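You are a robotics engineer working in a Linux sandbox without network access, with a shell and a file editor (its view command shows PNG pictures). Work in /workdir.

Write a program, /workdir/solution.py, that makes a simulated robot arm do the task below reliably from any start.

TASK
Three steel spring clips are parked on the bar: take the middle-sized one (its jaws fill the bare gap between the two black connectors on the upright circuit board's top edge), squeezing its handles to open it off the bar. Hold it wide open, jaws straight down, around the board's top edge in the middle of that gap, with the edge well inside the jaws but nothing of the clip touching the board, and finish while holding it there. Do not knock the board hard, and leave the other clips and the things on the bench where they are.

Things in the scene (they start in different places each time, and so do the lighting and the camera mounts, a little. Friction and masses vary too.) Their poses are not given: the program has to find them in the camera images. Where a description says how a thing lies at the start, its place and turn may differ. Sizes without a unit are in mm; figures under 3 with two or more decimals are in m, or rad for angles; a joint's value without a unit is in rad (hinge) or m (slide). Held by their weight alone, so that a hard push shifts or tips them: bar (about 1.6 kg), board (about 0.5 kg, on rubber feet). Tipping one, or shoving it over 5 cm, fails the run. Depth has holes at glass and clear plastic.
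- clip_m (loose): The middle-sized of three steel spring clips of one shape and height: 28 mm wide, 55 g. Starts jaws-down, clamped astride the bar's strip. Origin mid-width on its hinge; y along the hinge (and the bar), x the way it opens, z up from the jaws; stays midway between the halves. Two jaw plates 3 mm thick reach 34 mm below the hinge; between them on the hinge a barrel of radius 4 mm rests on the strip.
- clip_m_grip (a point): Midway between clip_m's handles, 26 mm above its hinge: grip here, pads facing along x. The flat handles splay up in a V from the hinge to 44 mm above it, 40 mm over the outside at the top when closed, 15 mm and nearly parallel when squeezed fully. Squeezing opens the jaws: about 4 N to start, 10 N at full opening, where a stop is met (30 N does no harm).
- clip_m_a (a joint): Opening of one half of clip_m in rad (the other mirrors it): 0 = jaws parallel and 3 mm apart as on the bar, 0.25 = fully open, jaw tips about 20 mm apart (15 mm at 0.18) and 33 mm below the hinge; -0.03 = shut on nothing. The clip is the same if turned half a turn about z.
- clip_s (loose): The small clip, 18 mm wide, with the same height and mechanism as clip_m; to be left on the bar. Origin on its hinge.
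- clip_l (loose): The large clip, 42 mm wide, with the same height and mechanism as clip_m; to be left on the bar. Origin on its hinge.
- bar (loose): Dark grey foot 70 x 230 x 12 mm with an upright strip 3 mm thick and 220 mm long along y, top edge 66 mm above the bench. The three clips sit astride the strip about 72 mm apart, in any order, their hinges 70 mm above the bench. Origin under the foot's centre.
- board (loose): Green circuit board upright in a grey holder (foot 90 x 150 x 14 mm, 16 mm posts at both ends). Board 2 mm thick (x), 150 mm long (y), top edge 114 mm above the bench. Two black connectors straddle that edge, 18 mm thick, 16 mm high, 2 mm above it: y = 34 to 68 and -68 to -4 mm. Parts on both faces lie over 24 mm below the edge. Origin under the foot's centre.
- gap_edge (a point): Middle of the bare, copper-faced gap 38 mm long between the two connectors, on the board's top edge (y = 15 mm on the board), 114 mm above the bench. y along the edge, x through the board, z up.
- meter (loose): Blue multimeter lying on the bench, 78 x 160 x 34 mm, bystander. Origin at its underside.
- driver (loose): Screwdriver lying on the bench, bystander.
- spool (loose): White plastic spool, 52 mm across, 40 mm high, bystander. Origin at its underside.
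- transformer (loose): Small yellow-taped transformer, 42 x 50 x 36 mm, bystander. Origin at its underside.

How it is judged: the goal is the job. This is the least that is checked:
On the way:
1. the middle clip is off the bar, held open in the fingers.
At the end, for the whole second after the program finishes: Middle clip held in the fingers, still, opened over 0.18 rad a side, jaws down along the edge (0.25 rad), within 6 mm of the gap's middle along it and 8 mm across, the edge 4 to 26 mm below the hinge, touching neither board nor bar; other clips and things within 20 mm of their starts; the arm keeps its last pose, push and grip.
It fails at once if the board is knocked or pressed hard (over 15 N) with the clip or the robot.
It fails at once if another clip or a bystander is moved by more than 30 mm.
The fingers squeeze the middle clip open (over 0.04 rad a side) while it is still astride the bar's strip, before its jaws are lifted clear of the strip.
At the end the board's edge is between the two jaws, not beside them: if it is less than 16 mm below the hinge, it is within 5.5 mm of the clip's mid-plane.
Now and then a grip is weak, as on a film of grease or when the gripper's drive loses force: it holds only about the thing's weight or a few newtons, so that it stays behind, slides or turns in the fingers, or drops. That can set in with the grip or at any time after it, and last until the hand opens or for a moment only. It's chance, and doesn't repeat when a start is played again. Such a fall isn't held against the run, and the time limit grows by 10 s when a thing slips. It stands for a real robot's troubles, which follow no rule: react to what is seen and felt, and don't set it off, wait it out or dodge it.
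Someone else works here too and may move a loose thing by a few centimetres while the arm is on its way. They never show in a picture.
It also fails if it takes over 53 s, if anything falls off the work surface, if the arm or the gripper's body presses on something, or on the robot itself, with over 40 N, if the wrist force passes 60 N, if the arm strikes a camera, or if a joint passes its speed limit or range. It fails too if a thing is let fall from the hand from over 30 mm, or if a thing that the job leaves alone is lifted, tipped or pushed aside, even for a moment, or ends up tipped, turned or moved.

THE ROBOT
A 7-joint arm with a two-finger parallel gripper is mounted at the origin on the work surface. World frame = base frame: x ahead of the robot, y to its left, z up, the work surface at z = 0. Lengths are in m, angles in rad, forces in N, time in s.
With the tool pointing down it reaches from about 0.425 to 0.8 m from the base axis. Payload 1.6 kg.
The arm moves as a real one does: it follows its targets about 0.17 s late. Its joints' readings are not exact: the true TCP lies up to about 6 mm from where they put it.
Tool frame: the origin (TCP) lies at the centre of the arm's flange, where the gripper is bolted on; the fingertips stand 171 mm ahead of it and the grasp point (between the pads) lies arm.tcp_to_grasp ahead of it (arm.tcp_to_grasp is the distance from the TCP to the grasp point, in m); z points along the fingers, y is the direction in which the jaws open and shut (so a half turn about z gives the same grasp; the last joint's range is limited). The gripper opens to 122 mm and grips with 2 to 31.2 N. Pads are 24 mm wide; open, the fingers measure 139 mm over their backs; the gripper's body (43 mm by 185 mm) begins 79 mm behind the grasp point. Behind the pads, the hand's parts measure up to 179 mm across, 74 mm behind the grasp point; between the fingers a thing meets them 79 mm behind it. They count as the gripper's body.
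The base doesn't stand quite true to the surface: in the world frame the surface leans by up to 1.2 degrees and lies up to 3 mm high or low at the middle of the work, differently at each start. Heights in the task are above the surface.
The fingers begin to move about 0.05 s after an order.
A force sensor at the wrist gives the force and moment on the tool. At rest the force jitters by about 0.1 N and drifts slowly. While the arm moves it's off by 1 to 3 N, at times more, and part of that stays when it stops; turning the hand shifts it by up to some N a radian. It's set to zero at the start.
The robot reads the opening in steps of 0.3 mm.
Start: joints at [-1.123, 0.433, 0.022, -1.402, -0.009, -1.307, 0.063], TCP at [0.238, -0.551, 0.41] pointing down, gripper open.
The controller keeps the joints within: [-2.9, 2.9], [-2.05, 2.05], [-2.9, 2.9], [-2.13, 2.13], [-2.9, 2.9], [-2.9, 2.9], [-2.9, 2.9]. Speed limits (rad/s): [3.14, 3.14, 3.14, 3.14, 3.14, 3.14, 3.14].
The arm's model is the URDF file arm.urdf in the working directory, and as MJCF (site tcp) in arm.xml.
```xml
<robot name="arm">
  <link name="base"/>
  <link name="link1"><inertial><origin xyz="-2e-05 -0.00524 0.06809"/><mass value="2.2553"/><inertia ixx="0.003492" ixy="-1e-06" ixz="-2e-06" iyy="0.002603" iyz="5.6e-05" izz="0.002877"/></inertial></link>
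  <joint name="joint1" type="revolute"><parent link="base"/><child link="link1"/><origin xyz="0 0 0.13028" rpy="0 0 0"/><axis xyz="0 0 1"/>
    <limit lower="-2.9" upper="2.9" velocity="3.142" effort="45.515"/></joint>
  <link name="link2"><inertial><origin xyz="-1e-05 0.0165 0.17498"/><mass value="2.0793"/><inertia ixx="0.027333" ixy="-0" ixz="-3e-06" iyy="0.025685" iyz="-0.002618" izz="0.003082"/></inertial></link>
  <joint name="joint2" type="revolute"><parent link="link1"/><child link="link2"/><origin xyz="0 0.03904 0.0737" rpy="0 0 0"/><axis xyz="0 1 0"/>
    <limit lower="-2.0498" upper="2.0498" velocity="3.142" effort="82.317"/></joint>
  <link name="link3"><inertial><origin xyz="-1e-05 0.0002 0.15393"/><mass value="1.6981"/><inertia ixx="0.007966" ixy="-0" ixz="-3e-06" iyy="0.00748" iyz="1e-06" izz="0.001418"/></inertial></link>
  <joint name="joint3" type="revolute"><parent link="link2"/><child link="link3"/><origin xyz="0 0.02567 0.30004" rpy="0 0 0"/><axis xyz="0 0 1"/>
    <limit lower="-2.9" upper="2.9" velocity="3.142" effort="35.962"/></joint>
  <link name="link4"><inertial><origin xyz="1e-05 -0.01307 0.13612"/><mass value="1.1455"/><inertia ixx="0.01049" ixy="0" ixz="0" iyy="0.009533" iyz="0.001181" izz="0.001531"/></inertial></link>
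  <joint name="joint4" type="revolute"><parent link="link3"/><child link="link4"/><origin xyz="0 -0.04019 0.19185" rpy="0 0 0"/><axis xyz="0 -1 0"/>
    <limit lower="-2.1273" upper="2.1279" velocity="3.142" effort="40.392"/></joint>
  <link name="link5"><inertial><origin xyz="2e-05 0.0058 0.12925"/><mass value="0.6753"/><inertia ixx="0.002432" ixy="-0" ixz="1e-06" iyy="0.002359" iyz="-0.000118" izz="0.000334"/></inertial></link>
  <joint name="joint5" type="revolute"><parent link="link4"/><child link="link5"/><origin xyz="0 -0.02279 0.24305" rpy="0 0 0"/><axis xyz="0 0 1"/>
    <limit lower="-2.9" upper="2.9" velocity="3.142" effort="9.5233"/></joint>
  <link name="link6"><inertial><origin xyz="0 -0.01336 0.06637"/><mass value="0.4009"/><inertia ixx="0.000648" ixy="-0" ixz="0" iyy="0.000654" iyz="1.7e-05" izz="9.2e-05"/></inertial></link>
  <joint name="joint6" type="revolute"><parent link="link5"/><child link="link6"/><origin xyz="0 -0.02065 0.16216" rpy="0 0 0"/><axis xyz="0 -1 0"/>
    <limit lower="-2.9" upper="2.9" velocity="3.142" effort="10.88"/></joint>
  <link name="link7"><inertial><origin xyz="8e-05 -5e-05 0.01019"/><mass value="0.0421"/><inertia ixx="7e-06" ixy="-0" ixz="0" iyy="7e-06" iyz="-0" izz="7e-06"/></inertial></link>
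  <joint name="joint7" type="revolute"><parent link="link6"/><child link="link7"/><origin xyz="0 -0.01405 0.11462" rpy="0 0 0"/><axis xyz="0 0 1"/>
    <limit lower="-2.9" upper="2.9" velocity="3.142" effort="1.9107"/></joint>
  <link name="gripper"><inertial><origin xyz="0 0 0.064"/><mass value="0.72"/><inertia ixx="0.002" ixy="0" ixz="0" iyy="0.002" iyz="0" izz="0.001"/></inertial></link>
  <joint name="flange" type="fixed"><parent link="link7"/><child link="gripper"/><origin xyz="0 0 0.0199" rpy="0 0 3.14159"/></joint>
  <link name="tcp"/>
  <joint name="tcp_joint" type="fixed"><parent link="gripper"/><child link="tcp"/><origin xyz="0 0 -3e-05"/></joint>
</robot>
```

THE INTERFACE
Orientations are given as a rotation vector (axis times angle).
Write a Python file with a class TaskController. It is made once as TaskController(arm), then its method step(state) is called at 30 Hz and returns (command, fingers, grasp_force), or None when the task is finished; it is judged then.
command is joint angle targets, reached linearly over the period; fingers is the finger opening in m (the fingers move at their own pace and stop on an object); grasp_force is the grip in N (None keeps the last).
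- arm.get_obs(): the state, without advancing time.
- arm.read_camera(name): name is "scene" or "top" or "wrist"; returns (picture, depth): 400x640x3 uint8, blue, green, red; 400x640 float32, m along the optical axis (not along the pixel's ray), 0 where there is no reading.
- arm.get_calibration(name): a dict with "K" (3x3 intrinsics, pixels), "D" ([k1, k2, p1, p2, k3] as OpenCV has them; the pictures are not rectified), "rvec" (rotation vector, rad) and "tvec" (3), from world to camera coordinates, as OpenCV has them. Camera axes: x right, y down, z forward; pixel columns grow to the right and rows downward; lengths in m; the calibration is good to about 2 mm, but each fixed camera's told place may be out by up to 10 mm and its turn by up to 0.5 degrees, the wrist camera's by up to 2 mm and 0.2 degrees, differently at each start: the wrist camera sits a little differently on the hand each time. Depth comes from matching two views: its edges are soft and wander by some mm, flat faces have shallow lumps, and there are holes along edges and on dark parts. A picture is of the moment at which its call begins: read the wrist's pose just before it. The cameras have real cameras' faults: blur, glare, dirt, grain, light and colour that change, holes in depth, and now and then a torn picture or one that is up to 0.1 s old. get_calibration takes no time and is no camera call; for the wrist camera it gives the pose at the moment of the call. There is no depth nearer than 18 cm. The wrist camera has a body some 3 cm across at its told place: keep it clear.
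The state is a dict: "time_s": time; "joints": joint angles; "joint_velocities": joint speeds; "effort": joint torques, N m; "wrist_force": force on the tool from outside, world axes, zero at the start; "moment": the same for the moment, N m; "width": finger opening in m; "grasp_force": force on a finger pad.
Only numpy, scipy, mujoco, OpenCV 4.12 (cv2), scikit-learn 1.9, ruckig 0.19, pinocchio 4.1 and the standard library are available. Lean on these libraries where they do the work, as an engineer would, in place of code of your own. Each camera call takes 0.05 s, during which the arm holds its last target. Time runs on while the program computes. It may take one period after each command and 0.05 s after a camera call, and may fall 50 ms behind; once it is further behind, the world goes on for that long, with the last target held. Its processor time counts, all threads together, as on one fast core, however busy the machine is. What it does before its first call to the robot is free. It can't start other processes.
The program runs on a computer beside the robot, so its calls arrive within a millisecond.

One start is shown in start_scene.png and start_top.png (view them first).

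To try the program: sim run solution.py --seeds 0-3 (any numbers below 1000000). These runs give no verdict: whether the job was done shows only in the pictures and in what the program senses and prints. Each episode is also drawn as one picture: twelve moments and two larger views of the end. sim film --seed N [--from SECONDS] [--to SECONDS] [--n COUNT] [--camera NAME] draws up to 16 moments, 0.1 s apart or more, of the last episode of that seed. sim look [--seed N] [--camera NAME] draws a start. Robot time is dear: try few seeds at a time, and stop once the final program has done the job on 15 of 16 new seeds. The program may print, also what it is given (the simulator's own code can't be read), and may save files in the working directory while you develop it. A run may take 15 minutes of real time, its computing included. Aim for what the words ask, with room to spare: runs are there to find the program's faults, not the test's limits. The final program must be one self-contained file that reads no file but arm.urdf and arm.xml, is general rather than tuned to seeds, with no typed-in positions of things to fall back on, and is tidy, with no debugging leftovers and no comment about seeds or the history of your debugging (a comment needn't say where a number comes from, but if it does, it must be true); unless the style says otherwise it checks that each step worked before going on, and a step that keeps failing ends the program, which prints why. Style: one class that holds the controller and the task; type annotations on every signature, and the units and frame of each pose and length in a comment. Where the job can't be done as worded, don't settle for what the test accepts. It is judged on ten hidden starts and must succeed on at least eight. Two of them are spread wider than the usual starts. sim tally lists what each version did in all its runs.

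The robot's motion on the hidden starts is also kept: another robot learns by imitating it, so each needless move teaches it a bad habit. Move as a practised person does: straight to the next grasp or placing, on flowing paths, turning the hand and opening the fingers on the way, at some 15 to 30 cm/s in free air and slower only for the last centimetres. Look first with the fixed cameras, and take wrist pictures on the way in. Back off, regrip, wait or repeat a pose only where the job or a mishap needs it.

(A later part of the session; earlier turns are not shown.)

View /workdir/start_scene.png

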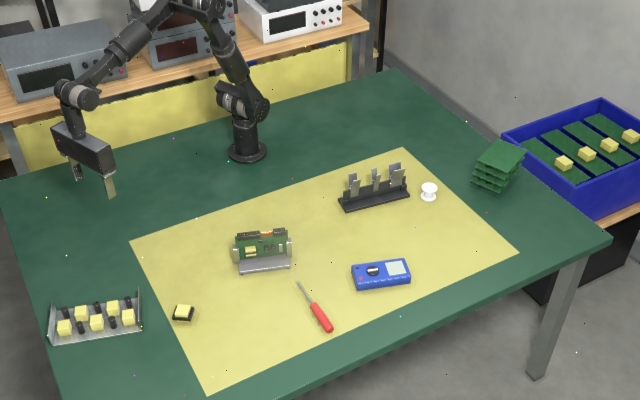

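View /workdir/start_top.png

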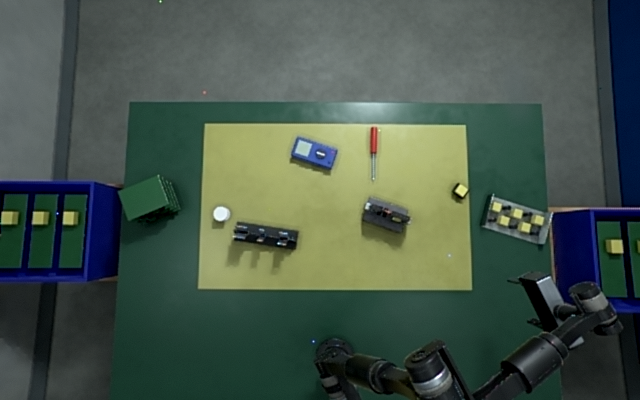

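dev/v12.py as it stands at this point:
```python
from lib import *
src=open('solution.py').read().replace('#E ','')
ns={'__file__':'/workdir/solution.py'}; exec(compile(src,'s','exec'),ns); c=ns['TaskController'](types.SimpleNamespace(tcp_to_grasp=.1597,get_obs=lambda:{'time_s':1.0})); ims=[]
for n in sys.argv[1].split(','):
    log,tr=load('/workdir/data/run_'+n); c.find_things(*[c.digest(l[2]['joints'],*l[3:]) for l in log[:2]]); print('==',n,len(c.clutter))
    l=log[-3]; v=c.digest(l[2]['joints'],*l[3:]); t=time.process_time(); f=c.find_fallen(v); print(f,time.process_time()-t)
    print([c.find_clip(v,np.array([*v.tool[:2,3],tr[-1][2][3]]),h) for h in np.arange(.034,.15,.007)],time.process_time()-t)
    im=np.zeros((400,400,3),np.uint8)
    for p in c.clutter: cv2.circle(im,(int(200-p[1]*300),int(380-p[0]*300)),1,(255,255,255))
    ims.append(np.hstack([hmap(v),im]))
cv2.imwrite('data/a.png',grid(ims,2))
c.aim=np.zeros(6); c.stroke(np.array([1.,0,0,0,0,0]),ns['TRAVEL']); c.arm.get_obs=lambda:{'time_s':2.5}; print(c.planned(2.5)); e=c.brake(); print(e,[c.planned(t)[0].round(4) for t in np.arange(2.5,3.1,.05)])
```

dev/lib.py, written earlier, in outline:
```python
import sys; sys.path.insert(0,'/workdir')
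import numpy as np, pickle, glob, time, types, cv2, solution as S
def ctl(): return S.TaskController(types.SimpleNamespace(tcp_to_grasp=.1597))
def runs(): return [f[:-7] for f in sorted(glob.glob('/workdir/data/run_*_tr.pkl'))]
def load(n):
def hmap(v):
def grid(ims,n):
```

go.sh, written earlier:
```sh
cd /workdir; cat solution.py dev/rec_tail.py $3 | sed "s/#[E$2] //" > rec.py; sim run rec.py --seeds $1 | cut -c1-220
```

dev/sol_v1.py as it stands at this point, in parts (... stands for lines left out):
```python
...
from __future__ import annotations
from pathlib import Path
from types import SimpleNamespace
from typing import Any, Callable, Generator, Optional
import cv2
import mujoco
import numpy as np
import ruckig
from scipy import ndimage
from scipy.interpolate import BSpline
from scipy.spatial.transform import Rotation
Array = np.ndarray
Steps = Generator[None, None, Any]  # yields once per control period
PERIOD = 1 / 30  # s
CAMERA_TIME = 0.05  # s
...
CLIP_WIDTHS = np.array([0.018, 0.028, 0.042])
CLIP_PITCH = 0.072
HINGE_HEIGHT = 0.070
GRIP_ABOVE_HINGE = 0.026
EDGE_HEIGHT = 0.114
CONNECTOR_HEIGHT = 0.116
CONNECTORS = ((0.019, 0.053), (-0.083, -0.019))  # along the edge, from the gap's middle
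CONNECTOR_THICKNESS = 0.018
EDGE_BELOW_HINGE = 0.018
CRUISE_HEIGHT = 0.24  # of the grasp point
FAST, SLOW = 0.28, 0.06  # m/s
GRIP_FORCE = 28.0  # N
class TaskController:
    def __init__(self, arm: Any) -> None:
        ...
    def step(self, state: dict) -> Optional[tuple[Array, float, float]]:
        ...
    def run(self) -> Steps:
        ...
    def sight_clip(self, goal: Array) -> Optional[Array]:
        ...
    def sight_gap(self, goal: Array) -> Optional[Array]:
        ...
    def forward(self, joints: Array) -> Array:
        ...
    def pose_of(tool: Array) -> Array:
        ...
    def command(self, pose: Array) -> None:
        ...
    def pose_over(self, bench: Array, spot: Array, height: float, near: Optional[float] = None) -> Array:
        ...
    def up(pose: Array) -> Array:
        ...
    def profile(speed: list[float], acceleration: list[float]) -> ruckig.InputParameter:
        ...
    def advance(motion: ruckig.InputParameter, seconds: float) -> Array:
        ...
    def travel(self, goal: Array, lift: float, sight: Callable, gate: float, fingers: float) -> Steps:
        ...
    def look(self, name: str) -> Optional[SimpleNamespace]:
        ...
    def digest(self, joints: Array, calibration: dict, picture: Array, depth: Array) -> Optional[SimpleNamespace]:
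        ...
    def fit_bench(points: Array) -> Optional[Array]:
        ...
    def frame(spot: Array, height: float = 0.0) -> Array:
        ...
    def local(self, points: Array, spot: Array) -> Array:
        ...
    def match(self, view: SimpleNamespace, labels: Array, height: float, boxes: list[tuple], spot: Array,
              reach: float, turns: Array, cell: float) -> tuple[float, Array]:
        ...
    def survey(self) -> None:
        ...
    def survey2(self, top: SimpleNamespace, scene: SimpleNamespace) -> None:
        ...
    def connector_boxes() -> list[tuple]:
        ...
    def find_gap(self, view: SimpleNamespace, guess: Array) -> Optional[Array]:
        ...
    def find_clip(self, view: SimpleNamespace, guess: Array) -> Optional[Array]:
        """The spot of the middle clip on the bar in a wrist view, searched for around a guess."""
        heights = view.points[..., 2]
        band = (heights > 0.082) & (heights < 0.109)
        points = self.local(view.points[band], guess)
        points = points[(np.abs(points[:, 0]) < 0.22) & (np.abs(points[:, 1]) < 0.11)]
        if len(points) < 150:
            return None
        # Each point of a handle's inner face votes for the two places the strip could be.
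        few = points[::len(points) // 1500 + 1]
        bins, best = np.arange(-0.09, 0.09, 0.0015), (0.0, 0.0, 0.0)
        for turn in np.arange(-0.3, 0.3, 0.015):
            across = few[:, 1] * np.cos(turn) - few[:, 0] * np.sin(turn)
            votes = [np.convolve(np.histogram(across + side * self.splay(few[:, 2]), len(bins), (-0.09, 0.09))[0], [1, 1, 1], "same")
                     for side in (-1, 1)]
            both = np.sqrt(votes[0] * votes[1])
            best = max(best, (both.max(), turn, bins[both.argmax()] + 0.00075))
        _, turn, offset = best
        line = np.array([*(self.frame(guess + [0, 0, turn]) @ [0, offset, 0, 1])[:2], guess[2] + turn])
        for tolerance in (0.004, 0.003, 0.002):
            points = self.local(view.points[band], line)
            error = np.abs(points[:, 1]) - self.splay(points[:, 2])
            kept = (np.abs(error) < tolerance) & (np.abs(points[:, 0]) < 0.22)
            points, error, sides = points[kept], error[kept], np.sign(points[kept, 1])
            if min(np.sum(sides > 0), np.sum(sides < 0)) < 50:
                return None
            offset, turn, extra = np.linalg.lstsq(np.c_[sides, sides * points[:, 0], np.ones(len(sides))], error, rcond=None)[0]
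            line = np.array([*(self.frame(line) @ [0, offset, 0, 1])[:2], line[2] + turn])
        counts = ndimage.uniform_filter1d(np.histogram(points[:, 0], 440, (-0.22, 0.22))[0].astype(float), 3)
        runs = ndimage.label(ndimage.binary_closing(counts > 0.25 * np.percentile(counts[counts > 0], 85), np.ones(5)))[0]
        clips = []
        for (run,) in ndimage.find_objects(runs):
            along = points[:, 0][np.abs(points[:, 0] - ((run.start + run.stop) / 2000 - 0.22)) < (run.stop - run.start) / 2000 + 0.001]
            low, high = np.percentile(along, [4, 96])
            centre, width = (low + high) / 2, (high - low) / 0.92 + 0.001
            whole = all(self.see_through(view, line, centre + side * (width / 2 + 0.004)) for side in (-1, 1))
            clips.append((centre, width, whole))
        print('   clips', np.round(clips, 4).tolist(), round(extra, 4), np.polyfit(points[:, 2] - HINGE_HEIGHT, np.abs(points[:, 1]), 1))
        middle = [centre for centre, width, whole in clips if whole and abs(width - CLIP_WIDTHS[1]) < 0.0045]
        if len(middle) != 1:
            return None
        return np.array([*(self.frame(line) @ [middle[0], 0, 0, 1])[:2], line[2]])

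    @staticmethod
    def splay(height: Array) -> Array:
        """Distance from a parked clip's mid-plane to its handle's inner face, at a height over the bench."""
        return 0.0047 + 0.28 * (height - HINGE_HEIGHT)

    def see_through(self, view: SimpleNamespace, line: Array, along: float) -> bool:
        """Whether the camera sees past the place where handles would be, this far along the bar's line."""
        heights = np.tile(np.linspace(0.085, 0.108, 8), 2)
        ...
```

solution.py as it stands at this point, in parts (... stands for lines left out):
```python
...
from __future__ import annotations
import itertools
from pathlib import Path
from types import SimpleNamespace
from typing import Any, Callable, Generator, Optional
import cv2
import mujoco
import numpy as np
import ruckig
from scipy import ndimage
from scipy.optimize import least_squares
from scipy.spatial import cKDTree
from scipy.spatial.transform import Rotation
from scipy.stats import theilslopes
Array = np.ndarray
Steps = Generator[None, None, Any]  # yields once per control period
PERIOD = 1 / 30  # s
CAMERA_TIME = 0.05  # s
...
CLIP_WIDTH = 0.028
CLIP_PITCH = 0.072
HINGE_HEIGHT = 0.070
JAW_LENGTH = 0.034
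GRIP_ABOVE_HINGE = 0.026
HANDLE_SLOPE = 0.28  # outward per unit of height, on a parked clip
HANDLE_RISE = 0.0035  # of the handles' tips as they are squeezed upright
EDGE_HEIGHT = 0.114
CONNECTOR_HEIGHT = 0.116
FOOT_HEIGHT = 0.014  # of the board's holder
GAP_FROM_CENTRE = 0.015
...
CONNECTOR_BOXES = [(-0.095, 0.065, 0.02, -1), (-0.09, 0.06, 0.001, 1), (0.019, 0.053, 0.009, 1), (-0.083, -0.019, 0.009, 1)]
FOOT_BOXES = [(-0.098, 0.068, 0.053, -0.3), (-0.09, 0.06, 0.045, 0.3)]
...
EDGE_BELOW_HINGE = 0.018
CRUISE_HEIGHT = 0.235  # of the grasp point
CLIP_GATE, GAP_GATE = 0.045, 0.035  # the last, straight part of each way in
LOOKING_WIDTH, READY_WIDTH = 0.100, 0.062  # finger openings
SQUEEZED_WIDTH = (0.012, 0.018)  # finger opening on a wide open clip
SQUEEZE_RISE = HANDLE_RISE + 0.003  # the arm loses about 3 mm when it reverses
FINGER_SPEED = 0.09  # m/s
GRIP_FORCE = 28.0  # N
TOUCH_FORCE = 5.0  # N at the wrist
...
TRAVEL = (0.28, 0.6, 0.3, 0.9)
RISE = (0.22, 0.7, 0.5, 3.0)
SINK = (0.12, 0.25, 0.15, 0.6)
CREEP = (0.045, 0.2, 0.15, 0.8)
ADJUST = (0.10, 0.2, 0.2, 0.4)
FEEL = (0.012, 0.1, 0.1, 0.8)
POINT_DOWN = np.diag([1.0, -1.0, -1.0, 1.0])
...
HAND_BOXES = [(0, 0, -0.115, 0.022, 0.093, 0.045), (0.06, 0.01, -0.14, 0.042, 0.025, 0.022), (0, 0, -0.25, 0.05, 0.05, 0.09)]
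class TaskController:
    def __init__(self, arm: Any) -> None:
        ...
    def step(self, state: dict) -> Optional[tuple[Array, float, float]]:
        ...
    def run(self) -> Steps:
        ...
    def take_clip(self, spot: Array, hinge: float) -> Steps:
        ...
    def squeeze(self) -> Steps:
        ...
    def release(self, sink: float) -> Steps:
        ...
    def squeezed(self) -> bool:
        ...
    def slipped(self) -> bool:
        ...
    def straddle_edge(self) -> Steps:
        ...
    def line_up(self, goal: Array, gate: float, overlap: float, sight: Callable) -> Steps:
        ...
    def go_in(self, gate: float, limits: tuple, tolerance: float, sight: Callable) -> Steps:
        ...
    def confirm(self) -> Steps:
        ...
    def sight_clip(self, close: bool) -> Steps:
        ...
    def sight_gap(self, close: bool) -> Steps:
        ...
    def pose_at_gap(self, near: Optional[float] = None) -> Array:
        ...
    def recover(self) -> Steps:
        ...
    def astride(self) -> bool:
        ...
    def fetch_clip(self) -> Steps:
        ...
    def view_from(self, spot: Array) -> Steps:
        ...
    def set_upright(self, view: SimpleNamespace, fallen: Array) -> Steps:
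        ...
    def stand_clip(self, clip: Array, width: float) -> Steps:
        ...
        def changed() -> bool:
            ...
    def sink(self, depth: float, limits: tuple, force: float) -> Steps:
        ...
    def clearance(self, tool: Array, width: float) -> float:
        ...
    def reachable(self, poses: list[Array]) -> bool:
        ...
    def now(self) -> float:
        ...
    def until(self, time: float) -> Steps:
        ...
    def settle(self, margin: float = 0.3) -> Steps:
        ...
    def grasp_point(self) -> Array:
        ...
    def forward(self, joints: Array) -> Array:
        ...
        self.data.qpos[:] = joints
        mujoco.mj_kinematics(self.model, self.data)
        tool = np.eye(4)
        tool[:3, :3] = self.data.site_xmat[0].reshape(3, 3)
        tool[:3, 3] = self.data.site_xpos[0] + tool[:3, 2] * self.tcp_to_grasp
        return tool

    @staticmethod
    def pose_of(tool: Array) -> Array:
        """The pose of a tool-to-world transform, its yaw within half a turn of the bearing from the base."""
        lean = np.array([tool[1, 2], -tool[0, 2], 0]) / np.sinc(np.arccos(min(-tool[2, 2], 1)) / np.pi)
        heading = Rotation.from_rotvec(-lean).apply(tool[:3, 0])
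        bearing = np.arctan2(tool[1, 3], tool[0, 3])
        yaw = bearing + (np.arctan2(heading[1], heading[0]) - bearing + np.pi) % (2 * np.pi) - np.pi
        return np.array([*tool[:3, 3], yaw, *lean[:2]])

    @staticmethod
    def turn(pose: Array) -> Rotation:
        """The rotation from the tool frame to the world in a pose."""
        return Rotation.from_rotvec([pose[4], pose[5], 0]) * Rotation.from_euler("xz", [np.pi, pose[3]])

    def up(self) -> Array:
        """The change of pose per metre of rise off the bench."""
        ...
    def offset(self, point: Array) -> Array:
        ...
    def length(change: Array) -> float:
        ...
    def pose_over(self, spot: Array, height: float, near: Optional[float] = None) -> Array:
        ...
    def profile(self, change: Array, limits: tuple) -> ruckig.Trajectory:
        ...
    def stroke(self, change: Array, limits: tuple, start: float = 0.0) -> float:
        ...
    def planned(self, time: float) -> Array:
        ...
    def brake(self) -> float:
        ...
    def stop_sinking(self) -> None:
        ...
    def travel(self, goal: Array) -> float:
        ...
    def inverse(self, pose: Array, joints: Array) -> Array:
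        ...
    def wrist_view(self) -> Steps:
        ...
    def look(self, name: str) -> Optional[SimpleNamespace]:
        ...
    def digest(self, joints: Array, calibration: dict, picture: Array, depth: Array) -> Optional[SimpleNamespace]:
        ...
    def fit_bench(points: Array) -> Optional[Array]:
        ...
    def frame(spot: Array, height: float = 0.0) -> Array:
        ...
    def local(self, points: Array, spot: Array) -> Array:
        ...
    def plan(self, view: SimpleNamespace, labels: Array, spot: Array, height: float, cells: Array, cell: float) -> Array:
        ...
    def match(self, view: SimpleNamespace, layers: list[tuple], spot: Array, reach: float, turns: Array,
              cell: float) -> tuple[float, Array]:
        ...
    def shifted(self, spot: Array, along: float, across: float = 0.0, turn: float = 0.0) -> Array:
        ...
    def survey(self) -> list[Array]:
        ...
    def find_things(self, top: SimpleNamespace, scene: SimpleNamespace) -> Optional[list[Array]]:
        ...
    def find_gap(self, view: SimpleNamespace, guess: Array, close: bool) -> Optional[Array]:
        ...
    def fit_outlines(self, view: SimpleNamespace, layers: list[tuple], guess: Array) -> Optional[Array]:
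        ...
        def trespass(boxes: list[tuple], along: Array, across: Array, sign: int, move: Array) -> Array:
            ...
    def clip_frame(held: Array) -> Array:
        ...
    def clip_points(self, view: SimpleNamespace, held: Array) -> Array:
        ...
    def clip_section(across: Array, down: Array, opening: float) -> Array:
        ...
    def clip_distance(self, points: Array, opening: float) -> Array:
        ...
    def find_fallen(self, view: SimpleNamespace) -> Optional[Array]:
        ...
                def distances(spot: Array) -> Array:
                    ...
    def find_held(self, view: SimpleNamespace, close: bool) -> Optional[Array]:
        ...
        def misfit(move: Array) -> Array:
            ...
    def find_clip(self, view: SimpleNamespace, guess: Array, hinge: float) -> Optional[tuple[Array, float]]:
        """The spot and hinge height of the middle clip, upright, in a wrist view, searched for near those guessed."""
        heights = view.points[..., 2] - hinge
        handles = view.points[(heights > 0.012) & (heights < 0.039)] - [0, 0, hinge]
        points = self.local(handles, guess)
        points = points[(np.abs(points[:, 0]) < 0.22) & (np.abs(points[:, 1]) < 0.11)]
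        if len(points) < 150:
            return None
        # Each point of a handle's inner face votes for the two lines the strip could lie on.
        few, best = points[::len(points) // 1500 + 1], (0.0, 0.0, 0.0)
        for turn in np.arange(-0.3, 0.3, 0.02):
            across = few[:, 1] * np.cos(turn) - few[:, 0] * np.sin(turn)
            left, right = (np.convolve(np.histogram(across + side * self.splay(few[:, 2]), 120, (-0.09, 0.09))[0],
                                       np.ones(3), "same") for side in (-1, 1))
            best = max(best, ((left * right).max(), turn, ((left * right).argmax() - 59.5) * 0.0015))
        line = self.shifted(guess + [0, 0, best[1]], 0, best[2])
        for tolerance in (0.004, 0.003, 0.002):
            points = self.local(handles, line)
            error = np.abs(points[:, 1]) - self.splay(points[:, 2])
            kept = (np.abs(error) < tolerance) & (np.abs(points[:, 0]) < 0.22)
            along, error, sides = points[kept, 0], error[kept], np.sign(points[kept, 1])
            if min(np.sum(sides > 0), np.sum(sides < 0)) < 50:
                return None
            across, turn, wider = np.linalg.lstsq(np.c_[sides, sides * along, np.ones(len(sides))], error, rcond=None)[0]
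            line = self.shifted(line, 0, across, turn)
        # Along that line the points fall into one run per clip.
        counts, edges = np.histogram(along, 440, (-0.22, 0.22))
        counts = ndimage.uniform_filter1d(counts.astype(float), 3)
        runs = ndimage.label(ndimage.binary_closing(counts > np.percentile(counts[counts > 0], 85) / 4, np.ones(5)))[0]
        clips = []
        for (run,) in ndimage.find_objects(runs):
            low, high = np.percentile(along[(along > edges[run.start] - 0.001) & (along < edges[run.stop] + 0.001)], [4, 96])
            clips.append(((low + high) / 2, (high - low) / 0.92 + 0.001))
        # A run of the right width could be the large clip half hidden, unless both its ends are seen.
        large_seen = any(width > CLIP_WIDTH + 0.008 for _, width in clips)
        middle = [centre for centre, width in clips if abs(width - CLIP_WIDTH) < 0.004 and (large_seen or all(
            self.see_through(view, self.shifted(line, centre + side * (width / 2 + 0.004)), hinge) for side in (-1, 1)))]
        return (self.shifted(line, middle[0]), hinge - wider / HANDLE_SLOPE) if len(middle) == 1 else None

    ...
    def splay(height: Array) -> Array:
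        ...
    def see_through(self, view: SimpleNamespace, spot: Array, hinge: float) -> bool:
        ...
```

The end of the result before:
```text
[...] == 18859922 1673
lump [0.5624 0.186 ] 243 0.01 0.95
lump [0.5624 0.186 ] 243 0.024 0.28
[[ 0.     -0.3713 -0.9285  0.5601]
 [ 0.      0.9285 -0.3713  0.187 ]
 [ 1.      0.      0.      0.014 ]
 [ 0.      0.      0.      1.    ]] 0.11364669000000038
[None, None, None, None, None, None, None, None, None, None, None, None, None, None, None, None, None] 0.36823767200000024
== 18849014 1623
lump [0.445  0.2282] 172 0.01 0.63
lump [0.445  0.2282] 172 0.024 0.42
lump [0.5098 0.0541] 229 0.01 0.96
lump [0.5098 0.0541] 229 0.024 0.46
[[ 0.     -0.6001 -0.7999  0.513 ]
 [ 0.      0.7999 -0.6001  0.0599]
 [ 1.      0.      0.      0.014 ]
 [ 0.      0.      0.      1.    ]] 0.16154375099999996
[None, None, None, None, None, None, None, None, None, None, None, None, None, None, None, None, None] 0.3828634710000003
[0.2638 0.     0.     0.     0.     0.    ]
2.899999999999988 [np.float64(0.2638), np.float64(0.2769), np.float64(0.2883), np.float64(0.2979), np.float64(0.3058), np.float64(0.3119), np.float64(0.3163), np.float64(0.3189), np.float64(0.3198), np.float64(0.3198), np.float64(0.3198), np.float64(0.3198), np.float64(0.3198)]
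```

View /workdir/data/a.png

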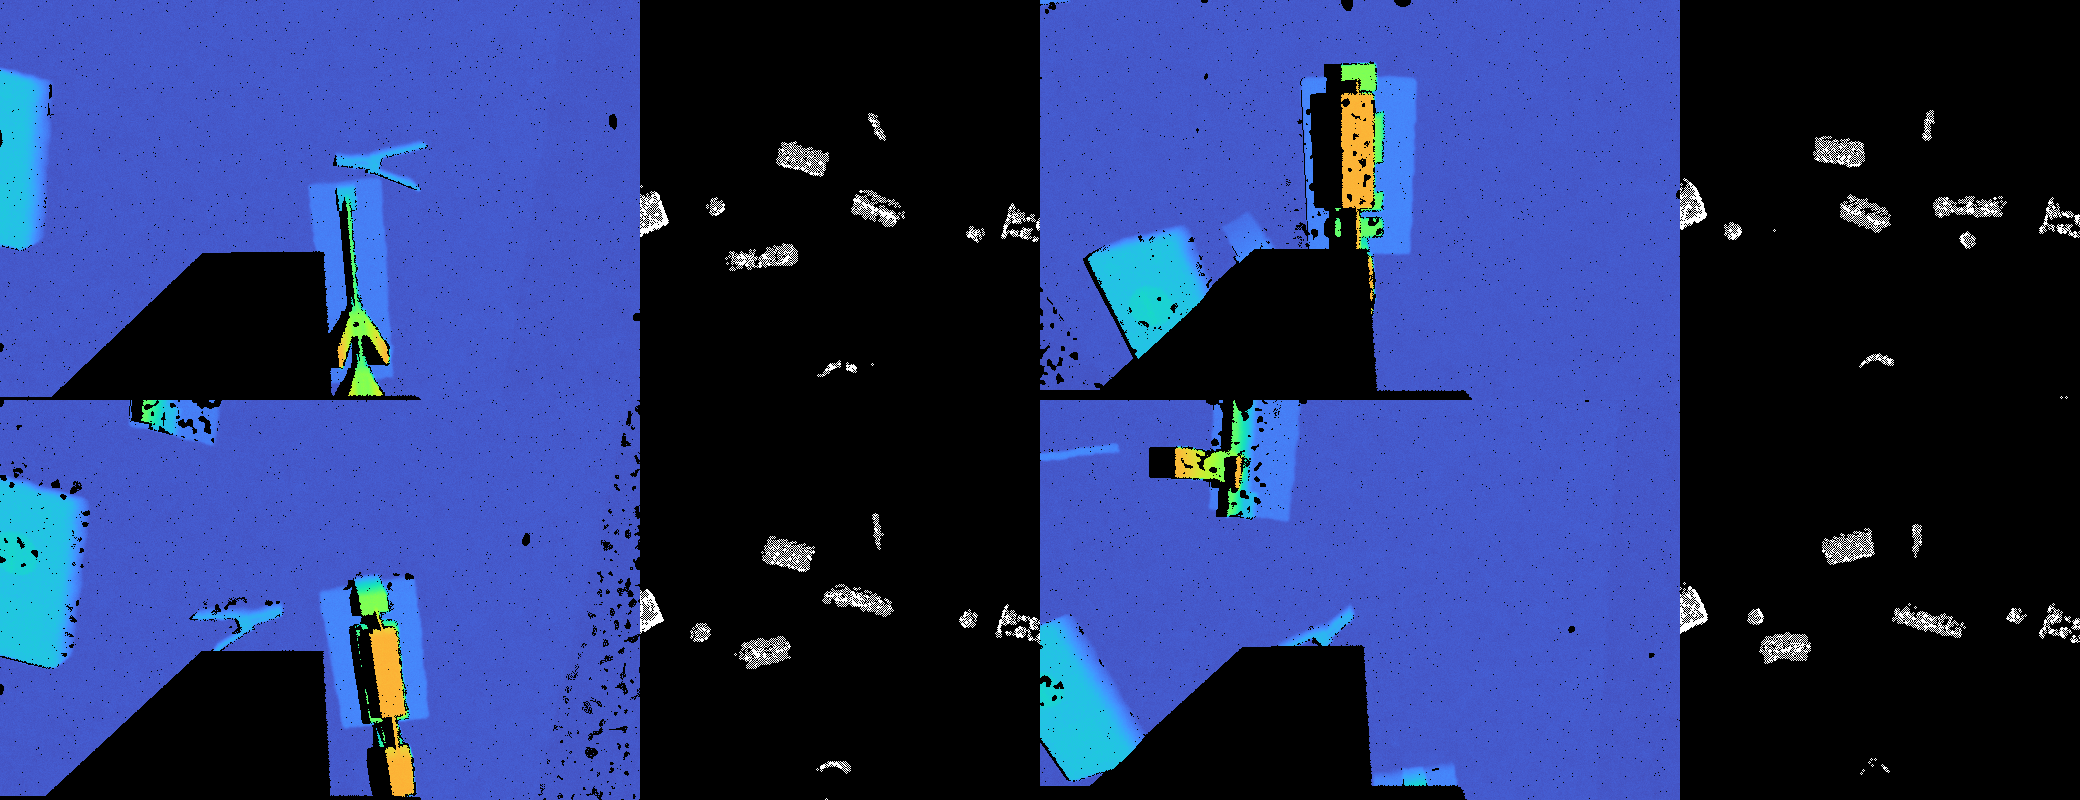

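```bash
cd /workdir; python3 - <<'E'
s=open('solution.py').read()
old=s[s.index("        return (self.shifted(line, middle[0]), hinge"):s.index("    @staticmethod\n    def splay(")]
s=s.replace(old,'''        if len(middle) != 1:
            return None
        # Both handles must be there from bottom to top, and little else around them.
        points = self.local(handles, self.shifted(line, middle[0]))
        points = points[(np.abs(points[:, 0]) < CLIP_WIDTH / 2) & (np.abs(points[:, 1]) < 0.025)]
        on_handle = np.abs(np.abs(points[:, 1]) - self.splay(points[:, 2]) - wider) < 0.002
        cover = np.histogram2d(points[on_handle, 1], points[on_handle, 2], (2, 3), [(-0.025, 0.025), (0.012, 0.039)])[0]
        if np.sum(cover > 15) < 5 or on_handle.mean() < 0.7:
            return None
        return self.shifted(line, middle[0]), hinge - wider / HANDLE_SLOPE

''')
open('solution.py','w').write(s)
E
python3 dev/v12.py 18886046 | head -4
cat > dev/v13.py <<'E'
from lib import *
c=ctl()
for n in runs()[12:24]:
    log,tr=load(n); sl=c.find_things(*[c.digest(l[2]['joints'],*l[3:]) for l in log[:2]]); o=''
    for l in log[2:]:
        if l[2]['width']>.03: f=c.find_clip(c.digest(l[2]['joints'],*l[3:]),sl[0],.07); o+='.' if f is None else '#'
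    print(n[-8:],o)
E
python3 dev/v13.py
cat > dev/drop_tail.py <<'E'
_B2=TaskController
class TaskController(_B2):
    _t=None
    def step(s,st):
        r=super().step(st)
        if r is None: return None
        if s._t is None and st['grasp_force']>25: s._t=st['time_s']+1.0+(st['joints'][3]*1e4%1)*1.6
        if s._t is not None and s._t<st['time_s']<s._t+.3: return r[0],0.05,r[2]
        return r
E
bash dev/go.sh 30-33 "" dev/drop_tail.py
```

```text
== 18886046 1635
None 0.011042594000000072
[None, None, None, None, None, None, None, None, None, None, None, None, None, None, None, None, None] 0.253644263
[0.2638 0.     0.     0.     0.     0.    ]
18102702 ..#############.......
18122662 ##############......
18133119 ##############......
18143790 ####.#########......
18285339 #.#############......
18337402 ##############......
18343097 ...###########......
18370265 ###############......
18487511 ##############.......
18508650 ################......
18511958 ...###########......
18541147 ...############......
seed 30: ran (19.95 s, 0.05 s of it while the program computed)
  peaks (forces smoothed over 0.04 s; joint_speed as a share of its limit): {'wrist_N': 2.74, 'joint_speed': 0.29}
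  printed:
    The grip gave way at 7.5 s.
    lump [0.6979 0.077 ] 206 0.01 0.4
    lump [0.6979 0.077 ] 206 0.024 0.56
    Giving up: the clip is lost, or lies where it cannot be made out
    /workdir/data/run_19382596
seed 31: ran (35.11 s, 0.17 s of it while the program computed)
  peaks (forces smoothed over 0.04 s; joint_speed as a share of its limit): {'wrist_N': 6.6, 'joint_speed': 0.49}; upsets: ['board was moved 18 mm at 7.1 s']
  printed:
    The grip gave way at 7.4 s.
    lump [0.7211 0.051 ] 292 0.01 0.5
    lump [0.7211 0.051 ] 292 0.024 0.29
    lump [0.7322 0.174 ] 278 0.01 0.06
    lump [0.7322 0.174 ] 278 0.024 0.16
    lump [ 0.8047 -0.0417] 161 0.01 0.82
    lump [ 0.8047 -0.0417] 161 0.024 0.76
    lump [ 0.8232 -0.0189] 161 0.01 0.85
    lump [ 0.8232 -0.0189] 161 0.024 0.8
    lump [ 0.8337 -0.0439] 300 0.01 0.96
    lump [ 0.8337 -0.0439] 300 0.024 0.28
    fallen [[0.0, -0.644, 0.765, 0.836], [0.0, -0.765, -0.644, -0.047], [1.0, 0.0, 0.0, 0.014]] 0.7 1 15.1667
    stand [ 0.6889 -0.0246 -1.2048] -0.5 [ 0.691  -0.0334  0.0722 -1.1971  0.818   0.3006] 20.3667
    touch 25.2667 [0.0001 0.0001 0.0171]
    33.63 end [ 0.3625  0.3404 -0.4034] True [-0.0017  0.003   0.0298  0.0015]
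    33.75 end [ 0.6381  0.4673 -0.5653] True [-0.0017  0.0031  0.0296  0.0015]
    Holding the clip open around the edge at 33.8 s.
    /workdir/data/run_19560546
seed 32: ran (33.36 s, 0.14 s of it while the program computed)
  peaks (forces smoothed over 0.04 s; joint_speed as a share of its limit): {'wrist_N': 7.26, 'joint_speed': 0.62}
  printed:
    The grip gave way at 7.5 s.
    lump [0.4933 0.4349] 288 0.01 0.05
    lump [0.4933 0.4349] 288 0.024 0.14
    lump [0.5507 0.2154] 285 0.01 0.31
    lump [0.5507 0.2154] 285 0.024 0.96
    lump [0.4976 0.4364] 291 0.01 0.03
    lump [0.4976 0.4364] 291 0.024 0.16
    lump [0.5507 0.2161] 278 0.01 0.31
    lump [0.5507 0.2161] 278 0.024 0.98
    lump [0.7472 0.1936] 291 0.01 0.0
    lump [0.7472 0.1936] 291 0.024 0.13
    fallen [[0.038, -0.218, -0.975, 0.533], [-0.999, -0.008, -0.037, 0.214], [0.0, 0.976, -0.218, 0.011]] 0.5 -1 12.0417
    stand [ 0.5669  0.2157 -3.1334] -1.6 [ 0.5662  0.2201  0.0731 -1.567  -0.8532 -0.0141] 17.375
    touch 22.875 [ 0.0002 -0.0001  0.0094]
    31.88 end [ 0.2875  0.6695 -0.2042] True [ 0.0002  0.0013  0.0306 -0.0443]
    31.99 end [ 0.7964  0.5457 -0.0839] True [ 0.0002  0.0014  0.0306 -0.0443]
    Holding the clip open around the edge at 32.0 s.
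    /workdir/data/run_19534104
seed 33: ran (32.42 s, 0.14 s of it while the program computed)
  peaks (forces smoothed over 0.04 s; joint_speed as a share of its limit): {'wrist_N': 4.62, 'joint_speed': 0.65}; upsets: ['board was moved 18 mm at 28.0 s']
  printed:
    The grip gave way at 6.2 s.
    lump [0.4705 0.0126] 244 0.01 0.99
    lump [0.4705 0.0126] 244 0.024 0.34
    lump [0.7706 0.0204] 246 0.01 0.18
    lump [0.7706 0.0204] 246 0.024 0.46
    lump [0.4711 0.0149] 273 0.01 0.97
    lump [0.4711 0.0149] 273 0.024 0.32
    fallen [[0.0, -0.993, 0.118, 0.471], [0.0, -0.118, -0.993, 0.012], [1.0, 0.0, 0.0, 0.014]] 0.7 1 10.8583
    stand [ 0.4675  0.0468 -1.947 ] -0.5 [ 0.4653  0.0389  0.0699 -1.9534  0.8019 -0.3059] 15.6917
    touch 20.825 [0.0002 0.0009 0.0133]
    30.93 end [ 1.1539 -0.0679 -0.2205] True [-0.0023  0.0016  0.0294 -0.0117]
    31.04 end [ 1.0373 -0.0642 -0.112 ] True [-0.0023  0.0014  0.0294 -0.0117]
    Holding the clip open around the edge at 31.0 s.
    /workdir/data/run_19539081
seed 30 drawn, picture: /workdir/pics/film_42_30.png
seed 31 drawn, picture: /workdir/pics/film_42_31.png
seed 32 drawn, picture: /workdir/pics/film_42_32.png
seed 33 drawn, picture: /workdir/pics/film_42_33.png
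4 run
```

View /workdir/pics/film_42_32.png

```bash
cd /workdir; cat > dev/show2.py <<'E'
from lib import *
c=ctl(); log,tr=load('/workdir/data/run_'+sys.argv[1]); ims=[]
for l in log[-int(sys.argv[2]):]:
    v=c.digest(l[2]['joints'],*l[3:]); ims.append(np.hstack([cv2.convertScaleAbs(l[4],alpha=110/l[4].mean()),hmap(v)]))
cv2.imwrite('data/a.png',grid(ims,1))
E
python3 dev/show2.py 19382596 4
```

View /workdir/data/a.png

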